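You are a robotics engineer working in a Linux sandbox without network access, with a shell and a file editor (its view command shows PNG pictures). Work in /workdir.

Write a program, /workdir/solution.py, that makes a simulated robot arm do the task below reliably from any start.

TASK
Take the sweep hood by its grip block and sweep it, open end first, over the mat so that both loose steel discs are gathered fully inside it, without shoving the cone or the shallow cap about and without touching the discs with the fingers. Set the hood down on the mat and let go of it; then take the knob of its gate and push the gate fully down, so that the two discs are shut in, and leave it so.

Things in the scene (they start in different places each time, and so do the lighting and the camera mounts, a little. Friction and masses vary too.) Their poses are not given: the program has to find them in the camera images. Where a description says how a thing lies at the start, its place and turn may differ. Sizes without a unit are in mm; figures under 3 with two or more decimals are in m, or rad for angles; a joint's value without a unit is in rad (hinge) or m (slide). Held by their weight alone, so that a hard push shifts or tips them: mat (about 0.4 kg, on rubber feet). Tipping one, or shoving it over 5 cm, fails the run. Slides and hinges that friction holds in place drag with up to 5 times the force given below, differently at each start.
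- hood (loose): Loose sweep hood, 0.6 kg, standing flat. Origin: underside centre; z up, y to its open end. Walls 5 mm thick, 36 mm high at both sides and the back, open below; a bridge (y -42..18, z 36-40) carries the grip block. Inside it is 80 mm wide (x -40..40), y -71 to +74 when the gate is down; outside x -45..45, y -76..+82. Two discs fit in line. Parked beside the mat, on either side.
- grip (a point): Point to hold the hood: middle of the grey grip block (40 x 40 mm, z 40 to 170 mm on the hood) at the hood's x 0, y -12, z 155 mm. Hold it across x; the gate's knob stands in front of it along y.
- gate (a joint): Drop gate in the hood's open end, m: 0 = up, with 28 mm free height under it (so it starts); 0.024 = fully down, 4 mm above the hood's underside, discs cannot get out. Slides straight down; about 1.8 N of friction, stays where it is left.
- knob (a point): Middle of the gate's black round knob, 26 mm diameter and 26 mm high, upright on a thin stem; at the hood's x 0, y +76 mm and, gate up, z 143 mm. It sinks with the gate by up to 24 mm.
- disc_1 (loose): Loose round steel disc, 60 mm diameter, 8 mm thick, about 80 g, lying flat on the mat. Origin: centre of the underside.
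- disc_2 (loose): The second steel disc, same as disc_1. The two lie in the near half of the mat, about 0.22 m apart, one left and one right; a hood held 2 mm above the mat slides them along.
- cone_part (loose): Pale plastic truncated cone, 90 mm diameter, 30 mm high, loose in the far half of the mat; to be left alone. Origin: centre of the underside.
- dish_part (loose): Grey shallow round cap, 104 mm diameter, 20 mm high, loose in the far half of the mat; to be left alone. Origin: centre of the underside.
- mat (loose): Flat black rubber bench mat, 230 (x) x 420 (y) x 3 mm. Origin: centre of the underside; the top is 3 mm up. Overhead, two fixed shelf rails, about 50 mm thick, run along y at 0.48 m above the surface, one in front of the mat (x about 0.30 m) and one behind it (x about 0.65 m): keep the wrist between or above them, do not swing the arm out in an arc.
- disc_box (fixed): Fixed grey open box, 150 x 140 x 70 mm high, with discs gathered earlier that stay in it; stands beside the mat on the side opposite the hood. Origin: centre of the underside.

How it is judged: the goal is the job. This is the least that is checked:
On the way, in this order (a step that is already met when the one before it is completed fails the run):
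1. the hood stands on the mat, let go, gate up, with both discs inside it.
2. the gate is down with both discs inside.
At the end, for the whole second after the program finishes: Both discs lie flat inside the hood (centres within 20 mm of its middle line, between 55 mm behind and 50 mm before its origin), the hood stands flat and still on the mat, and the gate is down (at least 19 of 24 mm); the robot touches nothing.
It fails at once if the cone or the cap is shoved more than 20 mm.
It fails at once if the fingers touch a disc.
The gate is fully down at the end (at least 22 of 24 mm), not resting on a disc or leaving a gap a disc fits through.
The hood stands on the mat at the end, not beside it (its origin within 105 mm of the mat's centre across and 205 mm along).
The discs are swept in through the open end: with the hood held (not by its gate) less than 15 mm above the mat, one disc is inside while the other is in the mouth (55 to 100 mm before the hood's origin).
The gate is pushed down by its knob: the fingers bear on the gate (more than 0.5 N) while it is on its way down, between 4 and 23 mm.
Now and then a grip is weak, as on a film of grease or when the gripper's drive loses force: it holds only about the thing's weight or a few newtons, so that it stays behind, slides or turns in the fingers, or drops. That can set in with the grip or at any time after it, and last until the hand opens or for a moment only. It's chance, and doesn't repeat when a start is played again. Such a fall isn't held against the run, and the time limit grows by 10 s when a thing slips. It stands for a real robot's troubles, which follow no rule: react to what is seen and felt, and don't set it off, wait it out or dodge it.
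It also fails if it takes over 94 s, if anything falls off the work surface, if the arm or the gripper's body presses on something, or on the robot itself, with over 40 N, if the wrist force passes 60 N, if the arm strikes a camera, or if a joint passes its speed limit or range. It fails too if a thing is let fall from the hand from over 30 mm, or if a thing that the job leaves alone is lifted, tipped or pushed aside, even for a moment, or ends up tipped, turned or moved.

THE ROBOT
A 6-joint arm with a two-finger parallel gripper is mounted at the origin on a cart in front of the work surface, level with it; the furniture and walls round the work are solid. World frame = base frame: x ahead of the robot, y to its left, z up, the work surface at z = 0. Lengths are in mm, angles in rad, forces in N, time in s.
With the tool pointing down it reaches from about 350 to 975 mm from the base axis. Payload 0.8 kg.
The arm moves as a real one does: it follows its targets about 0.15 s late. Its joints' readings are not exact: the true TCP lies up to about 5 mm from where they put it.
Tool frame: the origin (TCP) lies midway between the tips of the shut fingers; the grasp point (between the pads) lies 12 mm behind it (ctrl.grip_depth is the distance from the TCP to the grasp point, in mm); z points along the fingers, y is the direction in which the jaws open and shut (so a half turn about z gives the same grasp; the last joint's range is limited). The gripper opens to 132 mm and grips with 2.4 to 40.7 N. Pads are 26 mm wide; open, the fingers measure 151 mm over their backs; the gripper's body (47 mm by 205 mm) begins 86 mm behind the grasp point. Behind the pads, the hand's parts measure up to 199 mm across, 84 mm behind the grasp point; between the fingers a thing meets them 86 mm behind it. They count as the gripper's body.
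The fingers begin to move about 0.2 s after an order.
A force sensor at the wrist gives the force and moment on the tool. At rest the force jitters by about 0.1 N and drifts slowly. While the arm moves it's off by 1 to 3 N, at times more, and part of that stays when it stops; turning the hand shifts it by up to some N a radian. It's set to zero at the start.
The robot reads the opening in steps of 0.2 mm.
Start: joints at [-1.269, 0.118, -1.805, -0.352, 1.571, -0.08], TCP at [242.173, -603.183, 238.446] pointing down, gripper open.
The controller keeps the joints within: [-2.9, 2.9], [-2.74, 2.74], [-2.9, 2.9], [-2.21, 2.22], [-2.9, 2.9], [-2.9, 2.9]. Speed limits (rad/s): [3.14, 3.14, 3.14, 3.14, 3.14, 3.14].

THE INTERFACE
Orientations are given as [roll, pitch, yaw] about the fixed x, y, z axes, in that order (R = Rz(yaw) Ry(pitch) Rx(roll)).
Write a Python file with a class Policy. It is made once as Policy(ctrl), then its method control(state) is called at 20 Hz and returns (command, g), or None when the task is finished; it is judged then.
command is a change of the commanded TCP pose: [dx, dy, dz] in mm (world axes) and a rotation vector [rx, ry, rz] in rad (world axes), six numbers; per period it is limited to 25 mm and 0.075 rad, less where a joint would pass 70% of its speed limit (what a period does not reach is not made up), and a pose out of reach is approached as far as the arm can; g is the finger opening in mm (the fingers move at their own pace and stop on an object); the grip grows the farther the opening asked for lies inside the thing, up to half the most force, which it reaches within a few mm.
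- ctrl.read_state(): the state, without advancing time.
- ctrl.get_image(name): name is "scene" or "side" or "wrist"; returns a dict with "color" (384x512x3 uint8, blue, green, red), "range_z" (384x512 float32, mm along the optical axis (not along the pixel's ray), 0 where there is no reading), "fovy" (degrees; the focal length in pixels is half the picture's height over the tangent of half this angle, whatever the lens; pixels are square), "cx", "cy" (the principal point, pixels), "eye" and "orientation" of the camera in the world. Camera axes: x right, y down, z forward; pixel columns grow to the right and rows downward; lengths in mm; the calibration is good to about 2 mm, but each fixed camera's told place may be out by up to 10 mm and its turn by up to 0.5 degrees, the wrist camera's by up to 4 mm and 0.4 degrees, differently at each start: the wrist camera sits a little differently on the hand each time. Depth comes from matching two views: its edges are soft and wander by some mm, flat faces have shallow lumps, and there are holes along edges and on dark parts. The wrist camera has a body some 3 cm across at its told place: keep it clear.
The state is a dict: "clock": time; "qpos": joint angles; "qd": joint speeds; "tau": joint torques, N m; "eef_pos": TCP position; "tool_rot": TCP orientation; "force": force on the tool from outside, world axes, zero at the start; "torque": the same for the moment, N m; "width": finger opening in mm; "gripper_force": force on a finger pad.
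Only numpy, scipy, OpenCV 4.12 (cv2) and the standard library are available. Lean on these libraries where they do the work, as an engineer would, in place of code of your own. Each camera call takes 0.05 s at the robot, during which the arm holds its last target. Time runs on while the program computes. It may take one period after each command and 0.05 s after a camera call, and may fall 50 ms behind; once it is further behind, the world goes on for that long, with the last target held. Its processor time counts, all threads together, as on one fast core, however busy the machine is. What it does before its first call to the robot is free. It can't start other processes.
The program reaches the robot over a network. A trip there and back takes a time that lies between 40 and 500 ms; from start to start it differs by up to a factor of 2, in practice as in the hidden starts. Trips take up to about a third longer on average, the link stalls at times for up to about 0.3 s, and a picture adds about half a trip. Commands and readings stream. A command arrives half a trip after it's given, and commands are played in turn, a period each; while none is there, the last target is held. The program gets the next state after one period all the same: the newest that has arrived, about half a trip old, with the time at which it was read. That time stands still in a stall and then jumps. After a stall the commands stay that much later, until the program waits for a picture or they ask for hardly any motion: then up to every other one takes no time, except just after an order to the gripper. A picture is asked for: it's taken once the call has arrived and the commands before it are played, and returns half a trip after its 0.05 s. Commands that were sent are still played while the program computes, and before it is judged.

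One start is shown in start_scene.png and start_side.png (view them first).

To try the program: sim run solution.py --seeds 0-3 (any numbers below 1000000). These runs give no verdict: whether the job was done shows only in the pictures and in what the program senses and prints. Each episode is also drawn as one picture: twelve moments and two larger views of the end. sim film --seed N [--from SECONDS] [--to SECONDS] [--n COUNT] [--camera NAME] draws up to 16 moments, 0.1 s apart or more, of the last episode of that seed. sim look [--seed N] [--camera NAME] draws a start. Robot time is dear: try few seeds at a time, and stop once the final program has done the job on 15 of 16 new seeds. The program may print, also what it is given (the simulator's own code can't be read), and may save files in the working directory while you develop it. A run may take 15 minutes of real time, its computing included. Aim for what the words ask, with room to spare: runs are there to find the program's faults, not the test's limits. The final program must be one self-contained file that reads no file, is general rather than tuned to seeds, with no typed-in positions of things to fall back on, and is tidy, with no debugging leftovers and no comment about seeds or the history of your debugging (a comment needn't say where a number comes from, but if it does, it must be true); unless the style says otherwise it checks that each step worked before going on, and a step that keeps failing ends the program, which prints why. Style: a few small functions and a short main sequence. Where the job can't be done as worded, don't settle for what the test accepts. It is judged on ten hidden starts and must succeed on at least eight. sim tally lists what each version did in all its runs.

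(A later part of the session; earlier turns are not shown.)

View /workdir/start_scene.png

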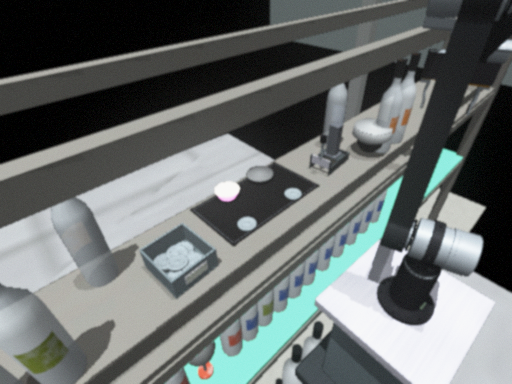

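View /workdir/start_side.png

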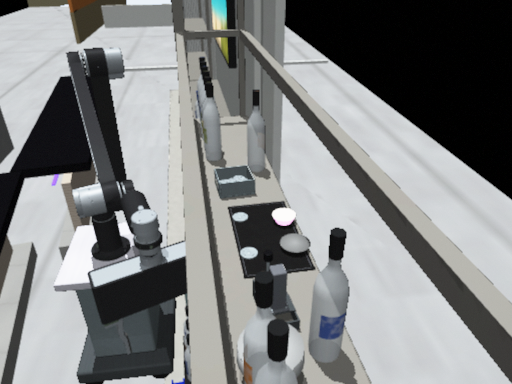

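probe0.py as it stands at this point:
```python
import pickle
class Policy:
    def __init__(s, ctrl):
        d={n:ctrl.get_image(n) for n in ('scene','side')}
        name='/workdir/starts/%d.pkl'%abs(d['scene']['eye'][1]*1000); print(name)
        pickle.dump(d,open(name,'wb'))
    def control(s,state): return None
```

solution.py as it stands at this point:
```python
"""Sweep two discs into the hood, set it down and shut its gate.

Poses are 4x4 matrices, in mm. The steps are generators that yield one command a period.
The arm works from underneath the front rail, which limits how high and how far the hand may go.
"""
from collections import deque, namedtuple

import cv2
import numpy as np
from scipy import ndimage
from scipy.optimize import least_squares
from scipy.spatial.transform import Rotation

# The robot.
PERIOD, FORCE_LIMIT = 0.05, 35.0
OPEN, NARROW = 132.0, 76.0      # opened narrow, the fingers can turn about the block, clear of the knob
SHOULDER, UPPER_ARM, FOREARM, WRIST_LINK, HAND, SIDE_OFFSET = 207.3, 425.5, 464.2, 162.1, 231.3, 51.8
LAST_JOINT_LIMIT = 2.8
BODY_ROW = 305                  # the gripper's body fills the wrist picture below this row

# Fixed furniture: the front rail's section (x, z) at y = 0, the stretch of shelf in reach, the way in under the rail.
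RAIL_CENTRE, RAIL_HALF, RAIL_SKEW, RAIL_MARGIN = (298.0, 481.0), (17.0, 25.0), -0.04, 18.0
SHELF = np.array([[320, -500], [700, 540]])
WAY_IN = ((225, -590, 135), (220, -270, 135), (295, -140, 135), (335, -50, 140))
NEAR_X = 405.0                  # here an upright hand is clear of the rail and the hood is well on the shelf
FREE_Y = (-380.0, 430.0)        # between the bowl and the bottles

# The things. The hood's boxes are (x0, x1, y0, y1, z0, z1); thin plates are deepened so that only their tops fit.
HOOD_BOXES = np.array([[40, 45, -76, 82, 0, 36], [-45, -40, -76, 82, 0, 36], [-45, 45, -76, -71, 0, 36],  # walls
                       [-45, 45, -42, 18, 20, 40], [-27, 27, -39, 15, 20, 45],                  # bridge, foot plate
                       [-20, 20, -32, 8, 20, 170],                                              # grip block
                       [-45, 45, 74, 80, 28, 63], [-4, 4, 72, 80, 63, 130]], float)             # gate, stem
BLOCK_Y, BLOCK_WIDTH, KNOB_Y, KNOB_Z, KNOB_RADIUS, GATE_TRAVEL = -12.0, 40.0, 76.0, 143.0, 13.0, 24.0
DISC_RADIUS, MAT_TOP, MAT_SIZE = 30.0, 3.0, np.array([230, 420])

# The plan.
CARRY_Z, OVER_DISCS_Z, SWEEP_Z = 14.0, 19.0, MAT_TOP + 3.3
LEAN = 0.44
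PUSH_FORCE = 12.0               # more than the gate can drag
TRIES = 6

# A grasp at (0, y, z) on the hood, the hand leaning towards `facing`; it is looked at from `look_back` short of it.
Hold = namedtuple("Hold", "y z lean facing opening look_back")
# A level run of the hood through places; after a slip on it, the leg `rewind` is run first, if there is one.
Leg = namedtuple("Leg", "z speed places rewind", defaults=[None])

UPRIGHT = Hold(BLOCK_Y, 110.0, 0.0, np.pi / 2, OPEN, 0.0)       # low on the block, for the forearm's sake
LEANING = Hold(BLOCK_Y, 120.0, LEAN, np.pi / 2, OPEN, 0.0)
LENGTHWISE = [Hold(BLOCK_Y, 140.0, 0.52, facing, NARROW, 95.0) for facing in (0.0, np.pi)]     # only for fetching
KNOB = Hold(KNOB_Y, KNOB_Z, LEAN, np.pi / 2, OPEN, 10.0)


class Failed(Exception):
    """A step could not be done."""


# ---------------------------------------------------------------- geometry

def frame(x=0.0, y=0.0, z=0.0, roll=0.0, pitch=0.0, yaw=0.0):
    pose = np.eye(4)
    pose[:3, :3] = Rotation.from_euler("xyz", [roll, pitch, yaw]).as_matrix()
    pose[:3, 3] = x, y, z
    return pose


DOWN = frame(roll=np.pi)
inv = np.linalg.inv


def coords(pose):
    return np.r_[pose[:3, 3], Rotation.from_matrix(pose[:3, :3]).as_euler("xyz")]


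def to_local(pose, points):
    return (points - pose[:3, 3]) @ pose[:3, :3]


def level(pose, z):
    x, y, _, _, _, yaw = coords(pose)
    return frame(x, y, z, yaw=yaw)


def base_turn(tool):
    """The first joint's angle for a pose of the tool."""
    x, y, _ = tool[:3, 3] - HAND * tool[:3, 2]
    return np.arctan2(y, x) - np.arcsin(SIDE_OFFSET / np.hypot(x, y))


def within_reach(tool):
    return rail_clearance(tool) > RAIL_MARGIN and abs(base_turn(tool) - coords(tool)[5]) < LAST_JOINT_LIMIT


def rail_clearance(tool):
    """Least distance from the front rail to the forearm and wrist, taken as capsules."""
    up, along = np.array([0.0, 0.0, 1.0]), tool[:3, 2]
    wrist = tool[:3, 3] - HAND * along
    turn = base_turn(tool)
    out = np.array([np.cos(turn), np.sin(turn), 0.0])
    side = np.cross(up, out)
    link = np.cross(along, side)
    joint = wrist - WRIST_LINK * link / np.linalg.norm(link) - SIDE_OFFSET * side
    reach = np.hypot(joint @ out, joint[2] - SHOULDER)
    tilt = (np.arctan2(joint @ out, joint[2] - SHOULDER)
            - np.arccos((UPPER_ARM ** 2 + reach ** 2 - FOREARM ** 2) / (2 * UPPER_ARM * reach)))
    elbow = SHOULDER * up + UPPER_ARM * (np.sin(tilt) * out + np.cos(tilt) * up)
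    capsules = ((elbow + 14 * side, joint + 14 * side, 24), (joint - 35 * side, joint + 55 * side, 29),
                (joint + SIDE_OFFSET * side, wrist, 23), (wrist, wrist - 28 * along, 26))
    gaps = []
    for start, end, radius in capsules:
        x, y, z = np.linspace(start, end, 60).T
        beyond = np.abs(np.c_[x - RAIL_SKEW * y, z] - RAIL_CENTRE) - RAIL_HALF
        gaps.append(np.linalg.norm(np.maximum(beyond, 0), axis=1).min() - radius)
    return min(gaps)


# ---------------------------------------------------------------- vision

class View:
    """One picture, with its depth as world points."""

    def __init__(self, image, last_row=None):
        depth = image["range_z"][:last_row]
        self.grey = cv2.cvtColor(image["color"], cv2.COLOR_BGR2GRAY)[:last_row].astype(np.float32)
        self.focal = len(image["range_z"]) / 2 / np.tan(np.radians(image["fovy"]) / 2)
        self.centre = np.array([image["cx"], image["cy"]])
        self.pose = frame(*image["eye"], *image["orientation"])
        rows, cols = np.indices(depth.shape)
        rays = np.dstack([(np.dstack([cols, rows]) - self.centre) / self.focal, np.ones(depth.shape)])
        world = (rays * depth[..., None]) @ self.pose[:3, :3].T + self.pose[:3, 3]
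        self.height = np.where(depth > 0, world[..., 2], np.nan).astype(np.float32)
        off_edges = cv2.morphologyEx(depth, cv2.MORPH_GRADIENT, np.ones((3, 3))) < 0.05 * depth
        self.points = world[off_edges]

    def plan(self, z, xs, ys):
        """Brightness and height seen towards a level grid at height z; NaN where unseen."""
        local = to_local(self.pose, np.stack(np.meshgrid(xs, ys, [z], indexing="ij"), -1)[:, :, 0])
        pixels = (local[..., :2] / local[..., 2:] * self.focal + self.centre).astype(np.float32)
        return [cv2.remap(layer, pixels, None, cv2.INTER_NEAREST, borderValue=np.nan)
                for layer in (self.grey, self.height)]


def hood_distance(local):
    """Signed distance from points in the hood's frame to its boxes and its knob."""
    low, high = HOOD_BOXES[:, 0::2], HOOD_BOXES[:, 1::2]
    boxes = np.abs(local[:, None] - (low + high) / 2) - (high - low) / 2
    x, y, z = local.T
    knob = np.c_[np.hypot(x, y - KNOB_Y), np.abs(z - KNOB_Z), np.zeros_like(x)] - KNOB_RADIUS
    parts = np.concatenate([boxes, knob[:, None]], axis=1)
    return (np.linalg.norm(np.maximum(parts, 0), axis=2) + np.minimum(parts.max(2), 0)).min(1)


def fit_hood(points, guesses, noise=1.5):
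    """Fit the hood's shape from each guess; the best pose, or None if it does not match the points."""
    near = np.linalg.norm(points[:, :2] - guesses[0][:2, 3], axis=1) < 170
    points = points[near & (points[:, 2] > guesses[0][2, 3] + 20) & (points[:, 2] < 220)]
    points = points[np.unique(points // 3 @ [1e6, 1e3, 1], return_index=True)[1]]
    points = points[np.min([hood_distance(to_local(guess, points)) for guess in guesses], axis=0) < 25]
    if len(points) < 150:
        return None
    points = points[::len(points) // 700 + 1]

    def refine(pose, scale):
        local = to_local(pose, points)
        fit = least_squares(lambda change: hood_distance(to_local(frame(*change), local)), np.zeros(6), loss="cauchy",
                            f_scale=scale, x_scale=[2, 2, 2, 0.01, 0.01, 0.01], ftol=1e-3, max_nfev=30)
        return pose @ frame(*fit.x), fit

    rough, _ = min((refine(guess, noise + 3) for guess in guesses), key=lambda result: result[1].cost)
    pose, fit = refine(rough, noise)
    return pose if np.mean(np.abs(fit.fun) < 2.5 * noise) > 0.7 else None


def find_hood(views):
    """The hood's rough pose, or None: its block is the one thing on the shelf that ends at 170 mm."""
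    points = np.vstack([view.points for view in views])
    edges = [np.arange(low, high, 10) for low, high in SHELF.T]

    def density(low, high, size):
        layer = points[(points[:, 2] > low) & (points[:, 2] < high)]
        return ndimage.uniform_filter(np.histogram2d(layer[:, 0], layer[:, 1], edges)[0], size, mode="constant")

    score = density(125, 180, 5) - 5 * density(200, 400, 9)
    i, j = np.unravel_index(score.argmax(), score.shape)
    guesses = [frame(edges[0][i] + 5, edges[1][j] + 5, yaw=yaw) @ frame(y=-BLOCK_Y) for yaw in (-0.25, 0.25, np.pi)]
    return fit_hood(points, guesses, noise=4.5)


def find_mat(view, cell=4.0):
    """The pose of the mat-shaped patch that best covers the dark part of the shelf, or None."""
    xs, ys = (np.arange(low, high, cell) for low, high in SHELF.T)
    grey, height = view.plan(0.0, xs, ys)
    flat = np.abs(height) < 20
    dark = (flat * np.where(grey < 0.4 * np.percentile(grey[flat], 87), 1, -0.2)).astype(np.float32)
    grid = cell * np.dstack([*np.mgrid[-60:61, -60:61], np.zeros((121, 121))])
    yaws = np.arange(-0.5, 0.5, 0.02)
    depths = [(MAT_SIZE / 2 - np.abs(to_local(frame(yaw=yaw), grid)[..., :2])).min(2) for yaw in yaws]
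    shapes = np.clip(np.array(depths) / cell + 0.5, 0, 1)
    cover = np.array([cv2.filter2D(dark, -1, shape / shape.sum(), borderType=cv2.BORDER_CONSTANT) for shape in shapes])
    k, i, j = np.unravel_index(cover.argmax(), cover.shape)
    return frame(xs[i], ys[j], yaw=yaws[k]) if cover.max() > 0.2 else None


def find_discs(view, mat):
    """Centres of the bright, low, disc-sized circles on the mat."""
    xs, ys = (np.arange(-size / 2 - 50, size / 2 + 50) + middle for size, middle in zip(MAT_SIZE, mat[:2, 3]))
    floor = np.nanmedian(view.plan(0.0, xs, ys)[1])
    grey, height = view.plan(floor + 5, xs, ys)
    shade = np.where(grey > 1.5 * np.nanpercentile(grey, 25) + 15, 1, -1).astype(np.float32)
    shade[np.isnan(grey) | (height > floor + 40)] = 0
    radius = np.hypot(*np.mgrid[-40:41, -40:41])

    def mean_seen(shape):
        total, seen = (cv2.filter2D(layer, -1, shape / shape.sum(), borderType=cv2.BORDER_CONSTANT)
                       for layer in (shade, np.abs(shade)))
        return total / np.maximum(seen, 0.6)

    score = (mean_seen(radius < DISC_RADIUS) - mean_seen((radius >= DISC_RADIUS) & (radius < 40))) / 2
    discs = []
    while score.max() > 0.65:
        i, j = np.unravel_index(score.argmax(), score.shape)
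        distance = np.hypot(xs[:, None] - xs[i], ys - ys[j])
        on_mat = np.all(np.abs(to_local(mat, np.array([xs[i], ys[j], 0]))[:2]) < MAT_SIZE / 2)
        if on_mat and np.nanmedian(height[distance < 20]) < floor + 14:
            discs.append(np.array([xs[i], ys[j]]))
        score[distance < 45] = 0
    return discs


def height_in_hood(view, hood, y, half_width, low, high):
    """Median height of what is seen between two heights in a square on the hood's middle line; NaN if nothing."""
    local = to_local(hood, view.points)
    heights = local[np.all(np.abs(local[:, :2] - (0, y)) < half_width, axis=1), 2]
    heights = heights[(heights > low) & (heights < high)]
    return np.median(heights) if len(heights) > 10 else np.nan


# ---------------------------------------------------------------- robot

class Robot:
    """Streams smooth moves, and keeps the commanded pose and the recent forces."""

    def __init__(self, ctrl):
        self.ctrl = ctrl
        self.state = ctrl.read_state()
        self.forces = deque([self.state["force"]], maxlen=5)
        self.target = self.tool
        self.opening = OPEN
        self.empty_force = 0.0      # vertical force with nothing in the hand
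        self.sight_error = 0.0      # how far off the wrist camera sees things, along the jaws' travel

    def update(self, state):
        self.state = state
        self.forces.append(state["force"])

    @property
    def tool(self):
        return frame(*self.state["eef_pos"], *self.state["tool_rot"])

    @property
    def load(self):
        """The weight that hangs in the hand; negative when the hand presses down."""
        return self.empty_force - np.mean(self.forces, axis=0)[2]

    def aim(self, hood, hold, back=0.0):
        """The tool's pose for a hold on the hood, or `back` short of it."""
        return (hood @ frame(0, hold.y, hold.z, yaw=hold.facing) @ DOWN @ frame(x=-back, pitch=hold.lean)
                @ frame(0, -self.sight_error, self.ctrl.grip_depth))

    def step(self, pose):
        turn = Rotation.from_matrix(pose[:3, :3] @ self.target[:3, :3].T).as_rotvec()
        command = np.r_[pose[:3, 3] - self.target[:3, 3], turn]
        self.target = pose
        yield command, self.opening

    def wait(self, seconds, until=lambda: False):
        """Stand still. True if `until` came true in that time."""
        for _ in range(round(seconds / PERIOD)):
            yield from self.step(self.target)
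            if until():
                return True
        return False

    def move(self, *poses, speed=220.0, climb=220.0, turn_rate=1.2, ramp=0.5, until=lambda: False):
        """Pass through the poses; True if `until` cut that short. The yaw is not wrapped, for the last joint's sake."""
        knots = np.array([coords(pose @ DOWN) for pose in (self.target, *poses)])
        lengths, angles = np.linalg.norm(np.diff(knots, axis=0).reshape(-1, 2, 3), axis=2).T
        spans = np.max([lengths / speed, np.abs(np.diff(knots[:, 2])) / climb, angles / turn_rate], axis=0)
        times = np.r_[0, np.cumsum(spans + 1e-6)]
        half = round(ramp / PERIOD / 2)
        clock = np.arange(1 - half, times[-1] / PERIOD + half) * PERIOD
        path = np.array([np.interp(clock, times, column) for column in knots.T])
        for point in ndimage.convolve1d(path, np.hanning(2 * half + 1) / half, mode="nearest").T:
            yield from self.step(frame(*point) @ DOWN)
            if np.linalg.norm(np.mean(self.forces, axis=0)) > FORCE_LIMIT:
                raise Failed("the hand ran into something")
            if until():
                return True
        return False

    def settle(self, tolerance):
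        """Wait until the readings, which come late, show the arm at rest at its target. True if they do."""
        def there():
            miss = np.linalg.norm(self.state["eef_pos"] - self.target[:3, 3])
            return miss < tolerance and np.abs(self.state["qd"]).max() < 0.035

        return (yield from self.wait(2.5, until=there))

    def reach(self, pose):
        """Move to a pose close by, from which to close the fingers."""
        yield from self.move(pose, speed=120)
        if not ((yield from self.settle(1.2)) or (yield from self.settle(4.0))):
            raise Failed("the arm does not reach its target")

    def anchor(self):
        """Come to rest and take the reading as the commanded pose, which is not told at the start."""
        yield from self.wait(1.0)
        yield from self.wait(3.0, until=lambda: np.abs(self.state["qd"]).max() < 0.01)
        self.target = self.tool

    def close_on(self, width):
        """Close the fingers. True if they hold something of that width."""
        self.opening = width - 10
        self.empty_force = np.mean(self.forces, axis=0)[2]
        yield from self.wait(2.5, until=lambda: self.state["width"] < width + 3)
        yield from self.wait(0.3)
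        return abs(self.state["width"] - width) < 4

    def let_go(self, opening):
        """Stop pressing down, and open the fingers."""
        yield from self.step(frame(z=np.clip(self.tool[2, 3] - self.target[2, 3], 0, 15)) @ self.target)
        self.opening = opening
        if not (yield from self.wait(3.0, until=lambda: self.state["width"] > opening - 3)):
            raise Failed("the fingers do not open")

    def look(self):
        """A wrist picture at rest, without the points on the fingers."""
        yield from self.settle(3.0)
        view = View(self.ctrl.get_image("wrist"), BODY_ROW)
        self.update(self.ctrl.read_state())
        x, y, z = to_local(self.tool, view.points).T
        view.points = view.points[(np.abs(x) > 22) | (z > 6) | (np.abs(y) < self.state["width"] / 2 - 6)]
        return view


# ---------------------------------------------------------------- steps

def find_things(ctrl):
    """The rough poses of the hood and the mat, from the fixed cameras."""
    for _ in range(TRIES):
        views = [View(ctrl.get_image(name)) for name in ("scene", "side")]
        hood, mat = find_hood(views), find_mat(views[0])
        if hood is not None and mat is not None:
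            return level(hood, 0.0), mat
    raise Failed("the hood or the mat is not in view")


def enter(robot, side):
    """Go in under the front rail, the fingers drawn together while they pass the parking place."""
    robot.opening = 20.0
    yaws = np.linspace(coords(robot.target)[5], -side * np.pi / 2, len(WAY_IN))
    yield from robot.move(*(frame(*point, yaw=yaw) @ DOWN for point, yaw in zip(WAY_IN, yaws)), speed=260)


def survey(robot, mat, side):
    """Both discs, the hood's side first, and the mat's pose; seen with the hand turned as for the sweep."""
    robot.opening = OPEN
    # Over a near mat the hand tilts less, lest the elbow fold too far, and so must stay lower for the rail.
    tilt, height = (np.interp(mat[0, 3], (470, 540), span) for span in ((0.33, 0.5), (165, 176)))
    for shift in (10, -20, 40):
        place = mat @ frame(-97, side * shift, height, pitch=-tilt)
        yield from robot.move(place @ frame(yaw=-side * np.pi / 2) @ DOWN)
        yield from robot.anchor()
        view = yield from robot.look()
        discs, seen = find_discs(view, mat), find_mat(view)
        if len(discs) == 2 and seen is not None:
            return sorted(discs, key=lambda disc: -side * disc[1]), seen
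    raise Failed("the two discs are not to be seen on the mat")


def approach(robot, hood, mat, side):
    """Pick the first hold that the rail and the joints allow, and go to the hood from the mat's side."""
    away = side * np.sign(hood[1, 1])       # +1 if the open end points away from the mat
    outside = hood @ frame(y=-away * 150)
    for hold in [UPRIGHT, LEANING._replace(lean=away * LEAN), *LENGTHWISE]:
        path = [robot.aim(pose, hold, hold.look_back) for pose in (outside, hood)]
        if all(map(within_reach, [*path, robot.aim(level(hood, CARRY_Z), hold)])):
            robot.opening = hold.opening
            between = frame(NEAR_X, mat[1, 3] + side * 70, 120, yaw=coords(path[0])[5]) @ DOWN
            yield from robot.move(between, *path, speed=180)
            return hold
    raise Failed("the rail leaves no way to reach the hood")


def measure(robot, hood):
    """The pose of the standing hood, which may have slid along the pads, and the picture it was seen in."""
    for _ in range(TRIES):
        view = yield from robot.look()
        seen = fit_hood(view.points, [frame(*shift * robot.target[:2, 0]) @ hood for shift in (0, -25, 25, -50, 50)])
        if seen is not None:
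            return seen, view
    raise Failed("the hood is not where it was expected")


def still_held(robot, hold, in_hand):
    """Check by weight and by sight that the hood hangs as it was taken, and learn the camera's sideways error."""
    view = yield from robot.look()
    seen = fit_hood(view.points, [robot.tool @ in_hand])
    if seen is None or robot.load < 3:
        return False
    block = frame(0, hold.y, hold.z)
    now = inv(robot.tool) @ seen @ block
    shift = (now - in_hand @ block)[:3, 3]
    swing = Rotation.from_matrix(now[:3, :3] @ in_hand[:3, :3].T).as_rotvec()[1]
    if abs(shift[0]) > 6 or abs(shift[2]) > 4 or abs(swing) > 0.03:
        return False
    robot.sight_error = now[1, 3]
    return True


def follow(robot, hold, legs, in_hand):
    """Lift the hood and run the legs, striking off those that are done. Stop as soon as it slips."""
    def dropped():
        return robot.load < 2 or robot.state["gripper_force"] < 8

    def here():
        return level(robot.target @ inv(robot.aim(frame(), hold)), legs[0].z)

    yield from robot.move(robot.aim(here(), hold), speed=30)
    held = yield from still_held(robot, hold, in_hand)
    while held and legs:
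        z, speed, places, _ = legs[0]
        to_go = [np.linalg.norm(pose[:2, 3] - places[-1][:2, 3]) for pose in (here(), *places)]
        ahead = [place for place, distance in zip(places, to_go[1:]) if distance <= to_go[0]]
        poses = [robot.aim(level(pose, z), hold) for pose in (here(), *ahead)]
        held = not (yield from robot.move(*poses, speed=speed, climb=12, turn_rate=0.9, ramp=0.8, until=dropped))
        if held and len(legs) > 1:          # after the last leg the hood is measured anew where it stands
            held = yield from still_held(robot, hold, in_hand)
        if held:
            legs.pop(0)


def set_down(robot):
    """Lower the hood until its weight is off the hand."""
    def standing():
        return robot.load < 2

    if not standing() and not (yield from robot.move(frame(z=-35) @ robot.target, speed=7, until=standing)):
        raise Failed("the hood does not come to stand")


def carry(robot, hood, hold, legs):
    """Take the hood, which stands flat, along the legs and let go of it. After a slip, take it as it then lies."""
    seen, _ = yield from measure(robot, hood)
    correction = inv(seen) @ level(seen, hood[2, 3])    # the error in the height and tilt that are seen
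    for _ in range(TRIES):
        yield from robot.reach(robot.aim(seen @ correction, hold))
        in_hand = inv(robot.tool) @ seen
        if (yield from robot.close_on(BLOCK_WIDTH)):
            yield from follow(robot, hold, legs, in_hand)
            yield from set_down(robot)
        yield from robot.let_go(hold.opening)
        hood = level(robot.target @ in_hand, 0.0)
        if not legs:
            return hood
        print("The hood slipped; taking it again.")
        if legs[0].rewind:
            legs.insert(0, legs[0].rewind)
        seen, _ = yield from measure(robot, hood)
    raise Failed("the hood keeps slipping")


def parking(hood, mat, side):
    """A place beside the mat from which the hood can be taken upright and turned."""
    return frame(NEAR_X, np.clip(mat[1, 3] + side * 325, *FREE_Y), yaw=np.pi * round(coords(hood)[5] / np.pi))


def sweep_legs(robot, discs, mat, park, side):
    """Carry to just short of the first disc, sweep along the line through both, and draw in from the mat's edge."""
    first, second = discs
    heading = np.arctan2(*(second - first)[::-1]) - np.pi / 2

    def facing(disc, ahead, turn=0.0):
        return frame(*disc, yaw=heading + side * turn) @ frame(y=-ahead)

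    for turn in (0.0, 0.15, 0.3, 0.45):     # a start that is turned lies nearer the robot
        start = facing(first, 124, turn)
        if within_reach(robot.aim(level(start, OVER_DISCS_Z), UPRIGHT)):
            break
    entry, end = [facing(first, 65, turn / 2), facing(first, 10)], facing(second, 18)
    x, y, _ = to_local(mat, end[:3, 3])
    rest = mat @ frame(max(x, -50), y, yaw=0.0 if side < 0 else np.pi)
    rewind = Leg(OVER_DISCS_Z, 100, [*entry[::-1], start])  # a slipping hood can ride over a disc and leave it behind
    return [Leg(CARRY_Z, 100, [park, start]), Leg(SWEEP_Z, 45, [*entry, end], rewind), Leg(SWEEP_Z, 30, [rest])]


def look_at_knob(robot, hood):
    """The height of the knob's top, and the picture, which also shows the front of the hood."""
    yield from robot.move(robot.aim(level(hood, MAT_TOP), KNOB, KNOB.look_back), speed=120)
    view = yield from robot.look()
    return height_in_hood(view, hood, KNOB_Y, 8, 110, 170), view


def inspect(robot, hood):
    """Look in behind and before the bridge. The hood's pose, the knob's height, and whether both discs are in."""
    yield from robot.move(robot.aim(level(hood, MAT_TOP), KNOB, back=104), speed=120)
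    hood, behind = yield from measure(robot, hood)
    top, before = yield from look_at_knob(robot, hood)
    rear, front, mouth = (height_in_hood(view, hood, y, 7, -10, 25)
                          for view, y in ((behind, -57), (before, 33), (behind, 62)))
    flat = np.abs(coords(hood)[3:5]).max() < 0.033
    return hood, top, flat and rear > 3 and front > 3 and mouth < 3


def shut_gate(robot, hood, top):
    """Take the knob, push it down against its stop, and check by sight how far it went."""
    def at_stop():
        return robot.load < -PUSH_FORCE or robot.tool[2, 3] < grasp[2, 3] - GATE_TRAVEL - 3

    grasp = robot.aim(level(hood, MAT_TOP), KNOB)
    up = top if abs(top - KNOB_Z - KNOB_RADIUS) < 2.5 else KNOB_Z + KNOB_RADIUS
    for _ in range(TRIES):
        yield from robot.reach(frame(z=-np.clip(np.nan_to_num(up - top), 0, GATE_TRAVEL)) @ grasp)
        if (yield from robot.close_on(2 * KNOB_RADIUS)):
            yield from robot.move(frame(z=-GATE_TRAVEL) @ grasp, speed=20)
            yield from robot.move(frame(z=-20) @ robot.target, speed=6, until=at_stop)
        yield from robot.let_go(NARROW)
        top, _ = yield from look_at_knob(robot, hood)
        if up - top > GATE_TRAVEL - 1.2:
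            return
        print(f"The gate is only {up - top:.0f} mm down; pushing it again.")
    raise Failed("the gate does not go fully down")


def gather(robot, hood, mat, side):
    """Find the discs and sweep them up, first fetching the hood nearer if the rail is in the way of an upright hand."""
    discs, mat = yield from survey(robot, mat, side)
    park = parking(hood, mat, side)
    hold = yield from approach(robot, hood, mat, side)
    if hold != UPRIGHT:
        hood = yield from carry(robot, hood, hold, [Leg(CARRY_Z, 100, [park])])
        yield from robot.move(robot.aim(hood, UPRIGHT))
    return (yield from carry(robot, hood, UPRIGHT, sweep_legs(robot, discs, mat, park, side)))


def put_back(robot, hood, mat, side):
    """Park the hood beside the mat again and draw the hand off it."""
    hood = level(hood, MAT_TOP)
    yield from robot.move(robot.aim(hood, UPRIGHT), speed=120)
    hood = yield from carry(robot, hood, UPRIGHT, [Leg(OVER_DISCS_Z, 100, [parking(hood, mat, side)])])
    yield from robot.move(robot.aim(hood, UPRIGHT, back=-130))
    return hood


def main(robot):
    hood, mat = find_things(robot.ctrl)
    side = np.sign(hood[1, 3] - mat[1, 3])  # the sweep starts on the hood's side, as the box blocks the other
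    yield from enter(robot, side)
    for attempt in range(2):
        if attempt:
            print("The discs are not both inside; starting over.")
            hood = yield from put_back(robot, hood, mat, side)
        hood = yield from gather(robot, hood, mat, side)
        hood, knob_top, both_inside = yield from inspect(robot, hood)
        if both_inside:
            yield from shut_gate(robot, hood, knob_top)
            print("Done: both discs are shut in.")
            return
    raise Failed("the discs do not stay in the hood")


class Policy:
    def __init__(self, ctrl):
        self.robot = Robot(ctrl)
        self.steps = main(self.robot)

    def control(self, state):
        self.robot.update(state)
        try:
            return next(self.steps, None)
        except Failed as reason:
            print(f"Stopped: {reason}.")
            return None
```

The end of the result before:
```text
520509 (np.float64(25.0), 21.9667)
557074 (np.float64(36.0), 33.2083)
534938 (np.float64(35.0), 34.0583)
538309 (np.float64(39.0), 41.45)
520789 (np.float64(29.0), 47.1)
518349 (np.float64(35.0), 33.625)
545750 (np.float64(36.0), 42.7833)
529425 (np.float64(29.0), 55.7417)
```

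```bash
cd /workdir; python3 - <<'E'
s=open('solution.py').read()
s=s.replace("# Fixed furniture: the front rail's section (x, z) at y = 0, the stretch of shelf in reach, the way in under the rail.","# Fixed furniture: the front rail's section (x, z) at y = 0, the shelf within reach, the way in under the rail.")
open('solution.py','w').write(s)
E
sim run solution.py --seeds 1000-1007
```

```text
seed 1000: ran (62.94 s, 1.01 s of it while the program computed)
  peaks (forces smoothed over 0.04 s; joint_speed as a share of its limit): {'wrist_N': 17.1, 'joint_speed': 0.42}
  printed:
    The hood slipped; taking it again.
    Done: both discs are shut in.
seed 1001: ran (49.99 s, 0.86 s of it while the program computed)
  peaks (forces smoothed over 0.04 s; joint_speed as a share of its limit): {'wrist_N': 15.8, 'joint_speed': 0.44}
  printed:
    Done: both discs are shut in.
seed 1002: ran (61.73 s, 1.06 s of it while the program computed)
  peaks (forces smoothed over 0.04 s; joint_speed as a share of its limit): {'wrist_N': 19.1, 'joint_speed': 0.45}
  printed:
    Done: both discs are shut in.
seed 1003: ran (71.99 s, 1.31 s of it while the program computed)
  peaks (forces smoothed over 0.04 s; joint_speed as a share of its limit): {'wrist_N': 17.1, 'joint_speed': 0.46}
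  printed:
    The hood slipped; taking it again.
    Done: both discs are shut in.
seed 1004: ran (7.7 s, 1.27 s of it while the program computed)
  peaks (forces smoothed over 0.04 s; joint_speed as a share of its limit): {'wrist_N': 0.03, 'joint_speed': 0.0}
  printed:
    Stopped: the hood or the mat is not in view.
seed 1005: ran (58.56 s, 1.1 s of it while the program computed)
  peaks (forces smoothed over 0.04 s; joint_speed as a share of its limit): {'wrist_N': 20.12, 'joint_speed': 0.44}
  printed:
    Done: both discs are shut in.
seed 1006: ran (49.75 s, 0.84 s of it while the program computed)
  peaks (forces smoothed over 0.04 s; joint_speed as a share of its limit): {'wrist_N': 19.27, 'joint_speed': 0.44}
  printed:
    Done: both discs are shut in.
seed 1007: ran (47.34 s, 0.79 s of it while the program computed)
  peaks (forces smoothed over 0.04 s; joint_speed as a share of its limit): {'wrist_N': 18.29, 'joint_speed': 0.41}
  printed:
    Done: both discs are shut in.
seed 1000 drawn, picture: /workdir/pics/film_51_1000.png
seed 1001 drawn, picture: /workdir/pics/film_51_1001.png
seed 1002 drawn, picture: /workdir/pics/film_51_1002.png
seed 1003 drawn, picture: /workdir/pics/film_51_1003.png
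seed 1005 drawn, picture: /workdir/pics/film_51_1005.png
seed 1006 drawn, picture: /workdir/pics/film_51_1006.png
seed 1007 drawn, picture: /workdir/pics/film_51_1007.png
8 run
```

```bash
cd /workdir; sim run probe0.py --seeds 1004 | grep pkl; sim run probe0.py --seeds 400-429 | grep -c pkl
cat > t13.py <<'E'
import solution as S
from solution import *; import glob,pickle
np.set_printoptions(suppress=True,precision=2,linewidth=160)
ls=S.least_squares
def spy(*a,**k):
    r=ls(*a,**k); spy.last=(round(float(np.mean(abs(r.fun)<2.5*k['f_scale'])),2),len(r.fun)); return r
S.least_squares=spy
f2=cv2.filter2D;M=[]
def sp2(*a,**k): r=f2(*a,**k);M.append(r.max());return r
cv2.filter2D=sp2
D={f:pickle.load(open(f,'rb')) for f in sorted(glob.glob('starts/*.pkl'))}
for f in glob.glob('logs/*.pkl'): i=pickle.load(open(f,'rb'))[1];D[f]=dict(scene=i[0],side=i[1])
for f,d in D.items():
    V=[View(d[n]) for n in('scene','side')];spy.last=None;M.clear()
    h=find_hood(V);m=find_mat(V[0])
    print(f,None if h is None else coords(h),spy.last,None if m is None else coords(m)[[0,1,5]],round(max(M),2))
E
OMP_NUM_THREADS=1 python3 t13.py; sim look --seed 1004
```

```text
    /workdir/starts/550015.pkl
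30
starts/515929.pkl [406.8  434.47   4.56   0.03   0.    -0.2 ] (0.97, 623) [556.     0.    -0.04] 0.72
starts/517745.pkl [ 590.45 -322.97    1.07   -0.     -0.02   -0.07] (0.99, 556) [552.   0.   0.] 0.7
starts/519133.pkl [476.87 392.73  -8.59   0.    -0.01   0.25] (0.93, 559) [540.    12.    -0.04] 0.64
starts/520381.pkl [ 506.05 -332.24   -2.53    0.     -0.      0.01] (1.0, 563) [540.    16.    -0.04] 0.65
starts/521977.pkl [444.69 334.89  -5.24  -0.     0.01  -0.11] (0.99, 512) [544.     0.    -0.06] 0.66
starts/523112.pkl [420.66 365.81  -4.67  -0.01  -0.     0.18] (1.0, 591) [552.     4.    -0.02] 0.64
starts/523547.pkl [474.08 372.29   3.07  -0.01   0.     0.31] (1.0, 628) [548.     8.    -0.02] 0.7
starts/524737.pkl [461.59 348.64   3.08  -0.01   0.     0.1 ] (0.98, 659) [548.    -4.    -0.04] 0.71
starts/525073.pkl [408.47 427.26   3.7    0.04   0.01  -0.32] (0.99, 648) [556.     0.    -0.04] 0.65
starts/526547.pkl [ 502.06 -355.86    6.94   -0.01   -0.05    0.33] (0.97, 545) [540.  -8.   0.] 0.62
starts/528211.pkl [ 432.87 -336.49   -2.     -0.01    0.03    0.25] (1.0, 691) [460.    40.     0.12] 0.68
starts/528747.pkl [528.   376.13   0.08   0.01   0.02   0.28] (0.99, 583) [556.   0.   0.] 0.7
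starts/528867.pkl [ 427.01 -393.68   -8.62   -0.03   -0.01    0.05] (0.89, 484) [492.   -68.    -0.02] 0.64
starts/530911.pkl [442.25 443.74  -5.55  -0.    -0.     0.22] (1.0, 620) [536.    16.    -0.02] 0.68
starts/532211.pkl [ 406.72 -392.4    -2.      0.01    0.01    0.15] (0.85, 570) [560.   0.   0.] 0.68
starts/534155.pkl [ 520.74 -353.11   -6.32   -0.01   -0.02   -0.28] (0.99, 661) [540.  12.   0.] 0.59
starts/534729.pkl [ 402.88 -338.42   -7.31   -0.03   -0.02   -0.12] (0.99, 487) [536.     8.    -0.04] 0.66
starts/535155.pkl [ 479.79 -389.17    7.73   -0.04    0.02   -0.01] (0.82, 546) [544.     8.    -0.04] 0.61
starts/535573.pkl [454.23 362.24  -0.47  -0.01  -0.01   0.34] (1.0, 644) [552.    -4.     0.04] 0.61
starts/536039.pkl [412.31 356.79  -3.9    0.     0.01   0.34] (1.0, 634) [528.   4.   0.] 0.62
starts/536491.pkl [ 390.45 -408.85   -0.34   -0.06    0.01    0.05] (0.97, 557) [552.  -8.   0.] 0.68
starts/538043.pkl [ 490.35 -364.05    9.18   -0.05   -0.      0.29] (0.99, 422) [556. -12.   0.] 0.73
starts/539368.pkl [431.76 430.03  -2.72  -0.02   0.01  -0.26] (0.98, 530) [548.     8.    -0.02] 0.67
starts/539729.pkl [ 398.47 -409.34   -7.79    0.01    0.01    0.22] (0.9, 540) [544.     4.     0.02] 0.54
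starts/540959.pkl [ 399.98 -311.74    1.63    0.02    0.      0.29] (1.0, 567) [540.    16.     0.02] 0.71
starts/542021.pkl [518.34 376.79   2.27   0.     0.    -0.35] (0.99, 608) [548.     4.    -0.02] 0.71
starts/542071.pkl [407.48 329.79   4.66  -0.01   0.01  -0.31] (0.99, 608) [552.   -20.     0.04] 0.73
starts/542795.pkl [ 548.04 -326.47   -0.52    0.      0.01   -0.07] (1.0, 569) [560.     4.     0.02] 0.7
starts/544191.pkl [408.46 339.85  -1.01   0.02  -0.     0.2 ] (0.94, 609) [548. -12.   0.] 0.68
starts/545722.pkl [437.53 352.5    3.09   0.02  -0.     0.23] (0.99, 666) [556.    -4.    -0.04] 0.61
starts/545750.pkl [ 398.64 -344.95    6.03   -0.01   -0.01   -0.24] (0.99, 588) [536.     0.    -0.04] 0.67
starts/546040.pkl [411.31 397.48   0.89   0.     0.01  -0.22] (1.0, 589) [552.     0.    -0.04] 0.72
starts/546288.pkl [ 531.22 -341.53    4.21    0.01   -0.01    0.25] (1.0, 494) [552.     0.     0.04] 0.71
starts/546364.pkl [ 426.08 -349.6    -1.3    -0.02   -0.01    0.17] (0.99, 530) [556.    -8.     0.02] 0.7
starts/546896.pkl [ 405.4  -394.07    4.21    0.01   -0.01   -0.14] (0.89, 580) [540.   8.   0.] 0.65
starts/547038.pkl [ 440.8  -380.68   -2.05   -0.25   -0.09    3.07] (0.73, 573) [540.  -4.   0.] 0.64
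starts/547894.pkl [393.48 413.73   5.97  -0.     0.     0.14] (0.89, 669) [544.     0.     0.02] 0.66
starts/549110.pkl [387.59 329.77  -5.45  -0.01   0.     0.2 ] (0.86, 619) [540.     8.    -0.02] 0.63
starts/549438.pkl [396.88 400.99  -3.54  -0.    -0.01   0.01] (1.0, 551) [552.     0.    -0.02] 0.67
starts/550015.pkl None (0.67, 488) [552.   0.   0.] 0.71
starts/550179.pkl [443.95 362.4   -2.45   0.03   0.     0.16] (0.97, 577) [548.    -4.    -0.02] 0.58
starts/551129.pkl [ 403.   -308.32    4.51    0.      0.02   -0.31] (0.99, 591) [556.   4.   0.] 0.67
starts/552182.pkl [ 527.19 -354.33    4.26    0.     -0.     -0.12] (1.0, 653) [560.  -4.   0.] 0.7
starts/553706.pkl [ 405.93 -354.27    8.21    0.01   -0.03   -0.09] (0.96, 551) [548.     4.     0.02] 0.67
starts/555289.pkl [ 389.59 -353.73   -5.16    0.      0.01    0.26] (1.0, 522) [544.     0.     0.02] 0.69
starts/555863.pkl None (0.63, 622) [540.   4.   0.] 0.67
starts/558166.pkl [ 412.9  -339.88    0.77   -0.      0.01    0.31] (1.0, 513) [544.    -4.     0.02] 0.65
starts/s0.pkl [443.27 357.74   0.38   0.02  -0.    -0.24] (0.99, 511) [552.    -4.     0.02] 0.72
starts/s1.pkl [451.59 397.54  -5.27   0.01   0.    -0.06] (1.0, 510) [548.    16.     0.04] 0.65
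starts/s2.pkl [433.05 401.36  -0.16   0.01   0.     0.16] (0.99, 632) [544.    -4.    -0.06] 0.63
starts/s3.pkl [507.53 389.32  -6.59  -0.01  -0.    -0.31] (0.98, 508) [536.     8.    -0.04] 0.63
logs/538309.pkl [441.62 423.13  -0.19  -0.01  -0.    -0.12] (0.98, 554) [380.    64.     0.36] 0.24
logs/532257.pkl [ 518.7  -354.32   -3.84    0.02    0.04   -0.26] (1.0, 495) [556.    -4.    -0.04] 0.73
logs/518221.pkl [426.51 362.01  -1.57  -0.     0.    -0.21] (1.0, 565) [540.     4.    -0.04] 0.69
logs/545750.pkl [ 398.64 -344.95    6.03   -0.01   -0.01   -0.24] (0.99, 588) [536.     0.    -0.04] 0.67
logs/549342.pkl [ 516.99 -328.27    2.34    0.01   -0.03    0.23] (0.99, 699) [532.     0.     0.02] 0.63
logs/520381.pkl [ 506.05 -332.24   -2.53    0.     -0.      0.01] (1.0, 563) [540.    16.    -0.04] 0.65
logs/557074.pkl [392.55 421.23   4.56   0.02  -0.    -0.23] (0.98, 588) [480.   100.     0.08] 0.65
logs/542021.pkl [518.34 376.79   2.27   0.     0.    -0.35] (0.99, 608) [548.     4.    -0.02] 0.71
logs/542795.pkl [ 548.04 -326.47   -0.52    0.      0.01   -0.07] (1.0, 569) [560.     4.     0.02] 0.7
logs/519133.pkl [476.87 392.73  -8.59   0.    -0.01   0.25] (0.93, 559) [540.    12.    -0.04] 0.64
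logs/545921.pkl [452.07 406.68  -3.9    0.03  -0.    -0.29] (0.99, 510) [544.   4.   0.] 0.67
logs/546040.pkl [411.31 397.48   0.89   0.     0.01  -0.22] (1.0, 589) [552.     0.    -0.04] 0.72
logs/520789.pkl [ 514.89 -331.77   -1.31    0.     -0.01   -0.33] (1.0, 562) [484.   64.    0.1] 0.69
logs/518349.pkl [ 366.82 -411.89    1.84   -0.06    0.05    0.06] (0.93, 499) [480.   -48.    -0.08] 0.7
logs/534938.pkl [421.91 431.59  -4.29  -0.02  -0.    -0.09] (0.99, 546) [468.   108.     0.18] 0.64
logs/520509.pkl [414.9  426.54  -5.1   -0.01  -0.     0.2 ] (0.96, 638) [460.   32.    0.2] 0.64
logs/529425.pkl [ 404.85 -391.45   -4.1    -0.      0.01    0.42] (0.9, 535) [548.   -16.    -0.02] 0.69
picture: /workdir/pics/look_225.png
```

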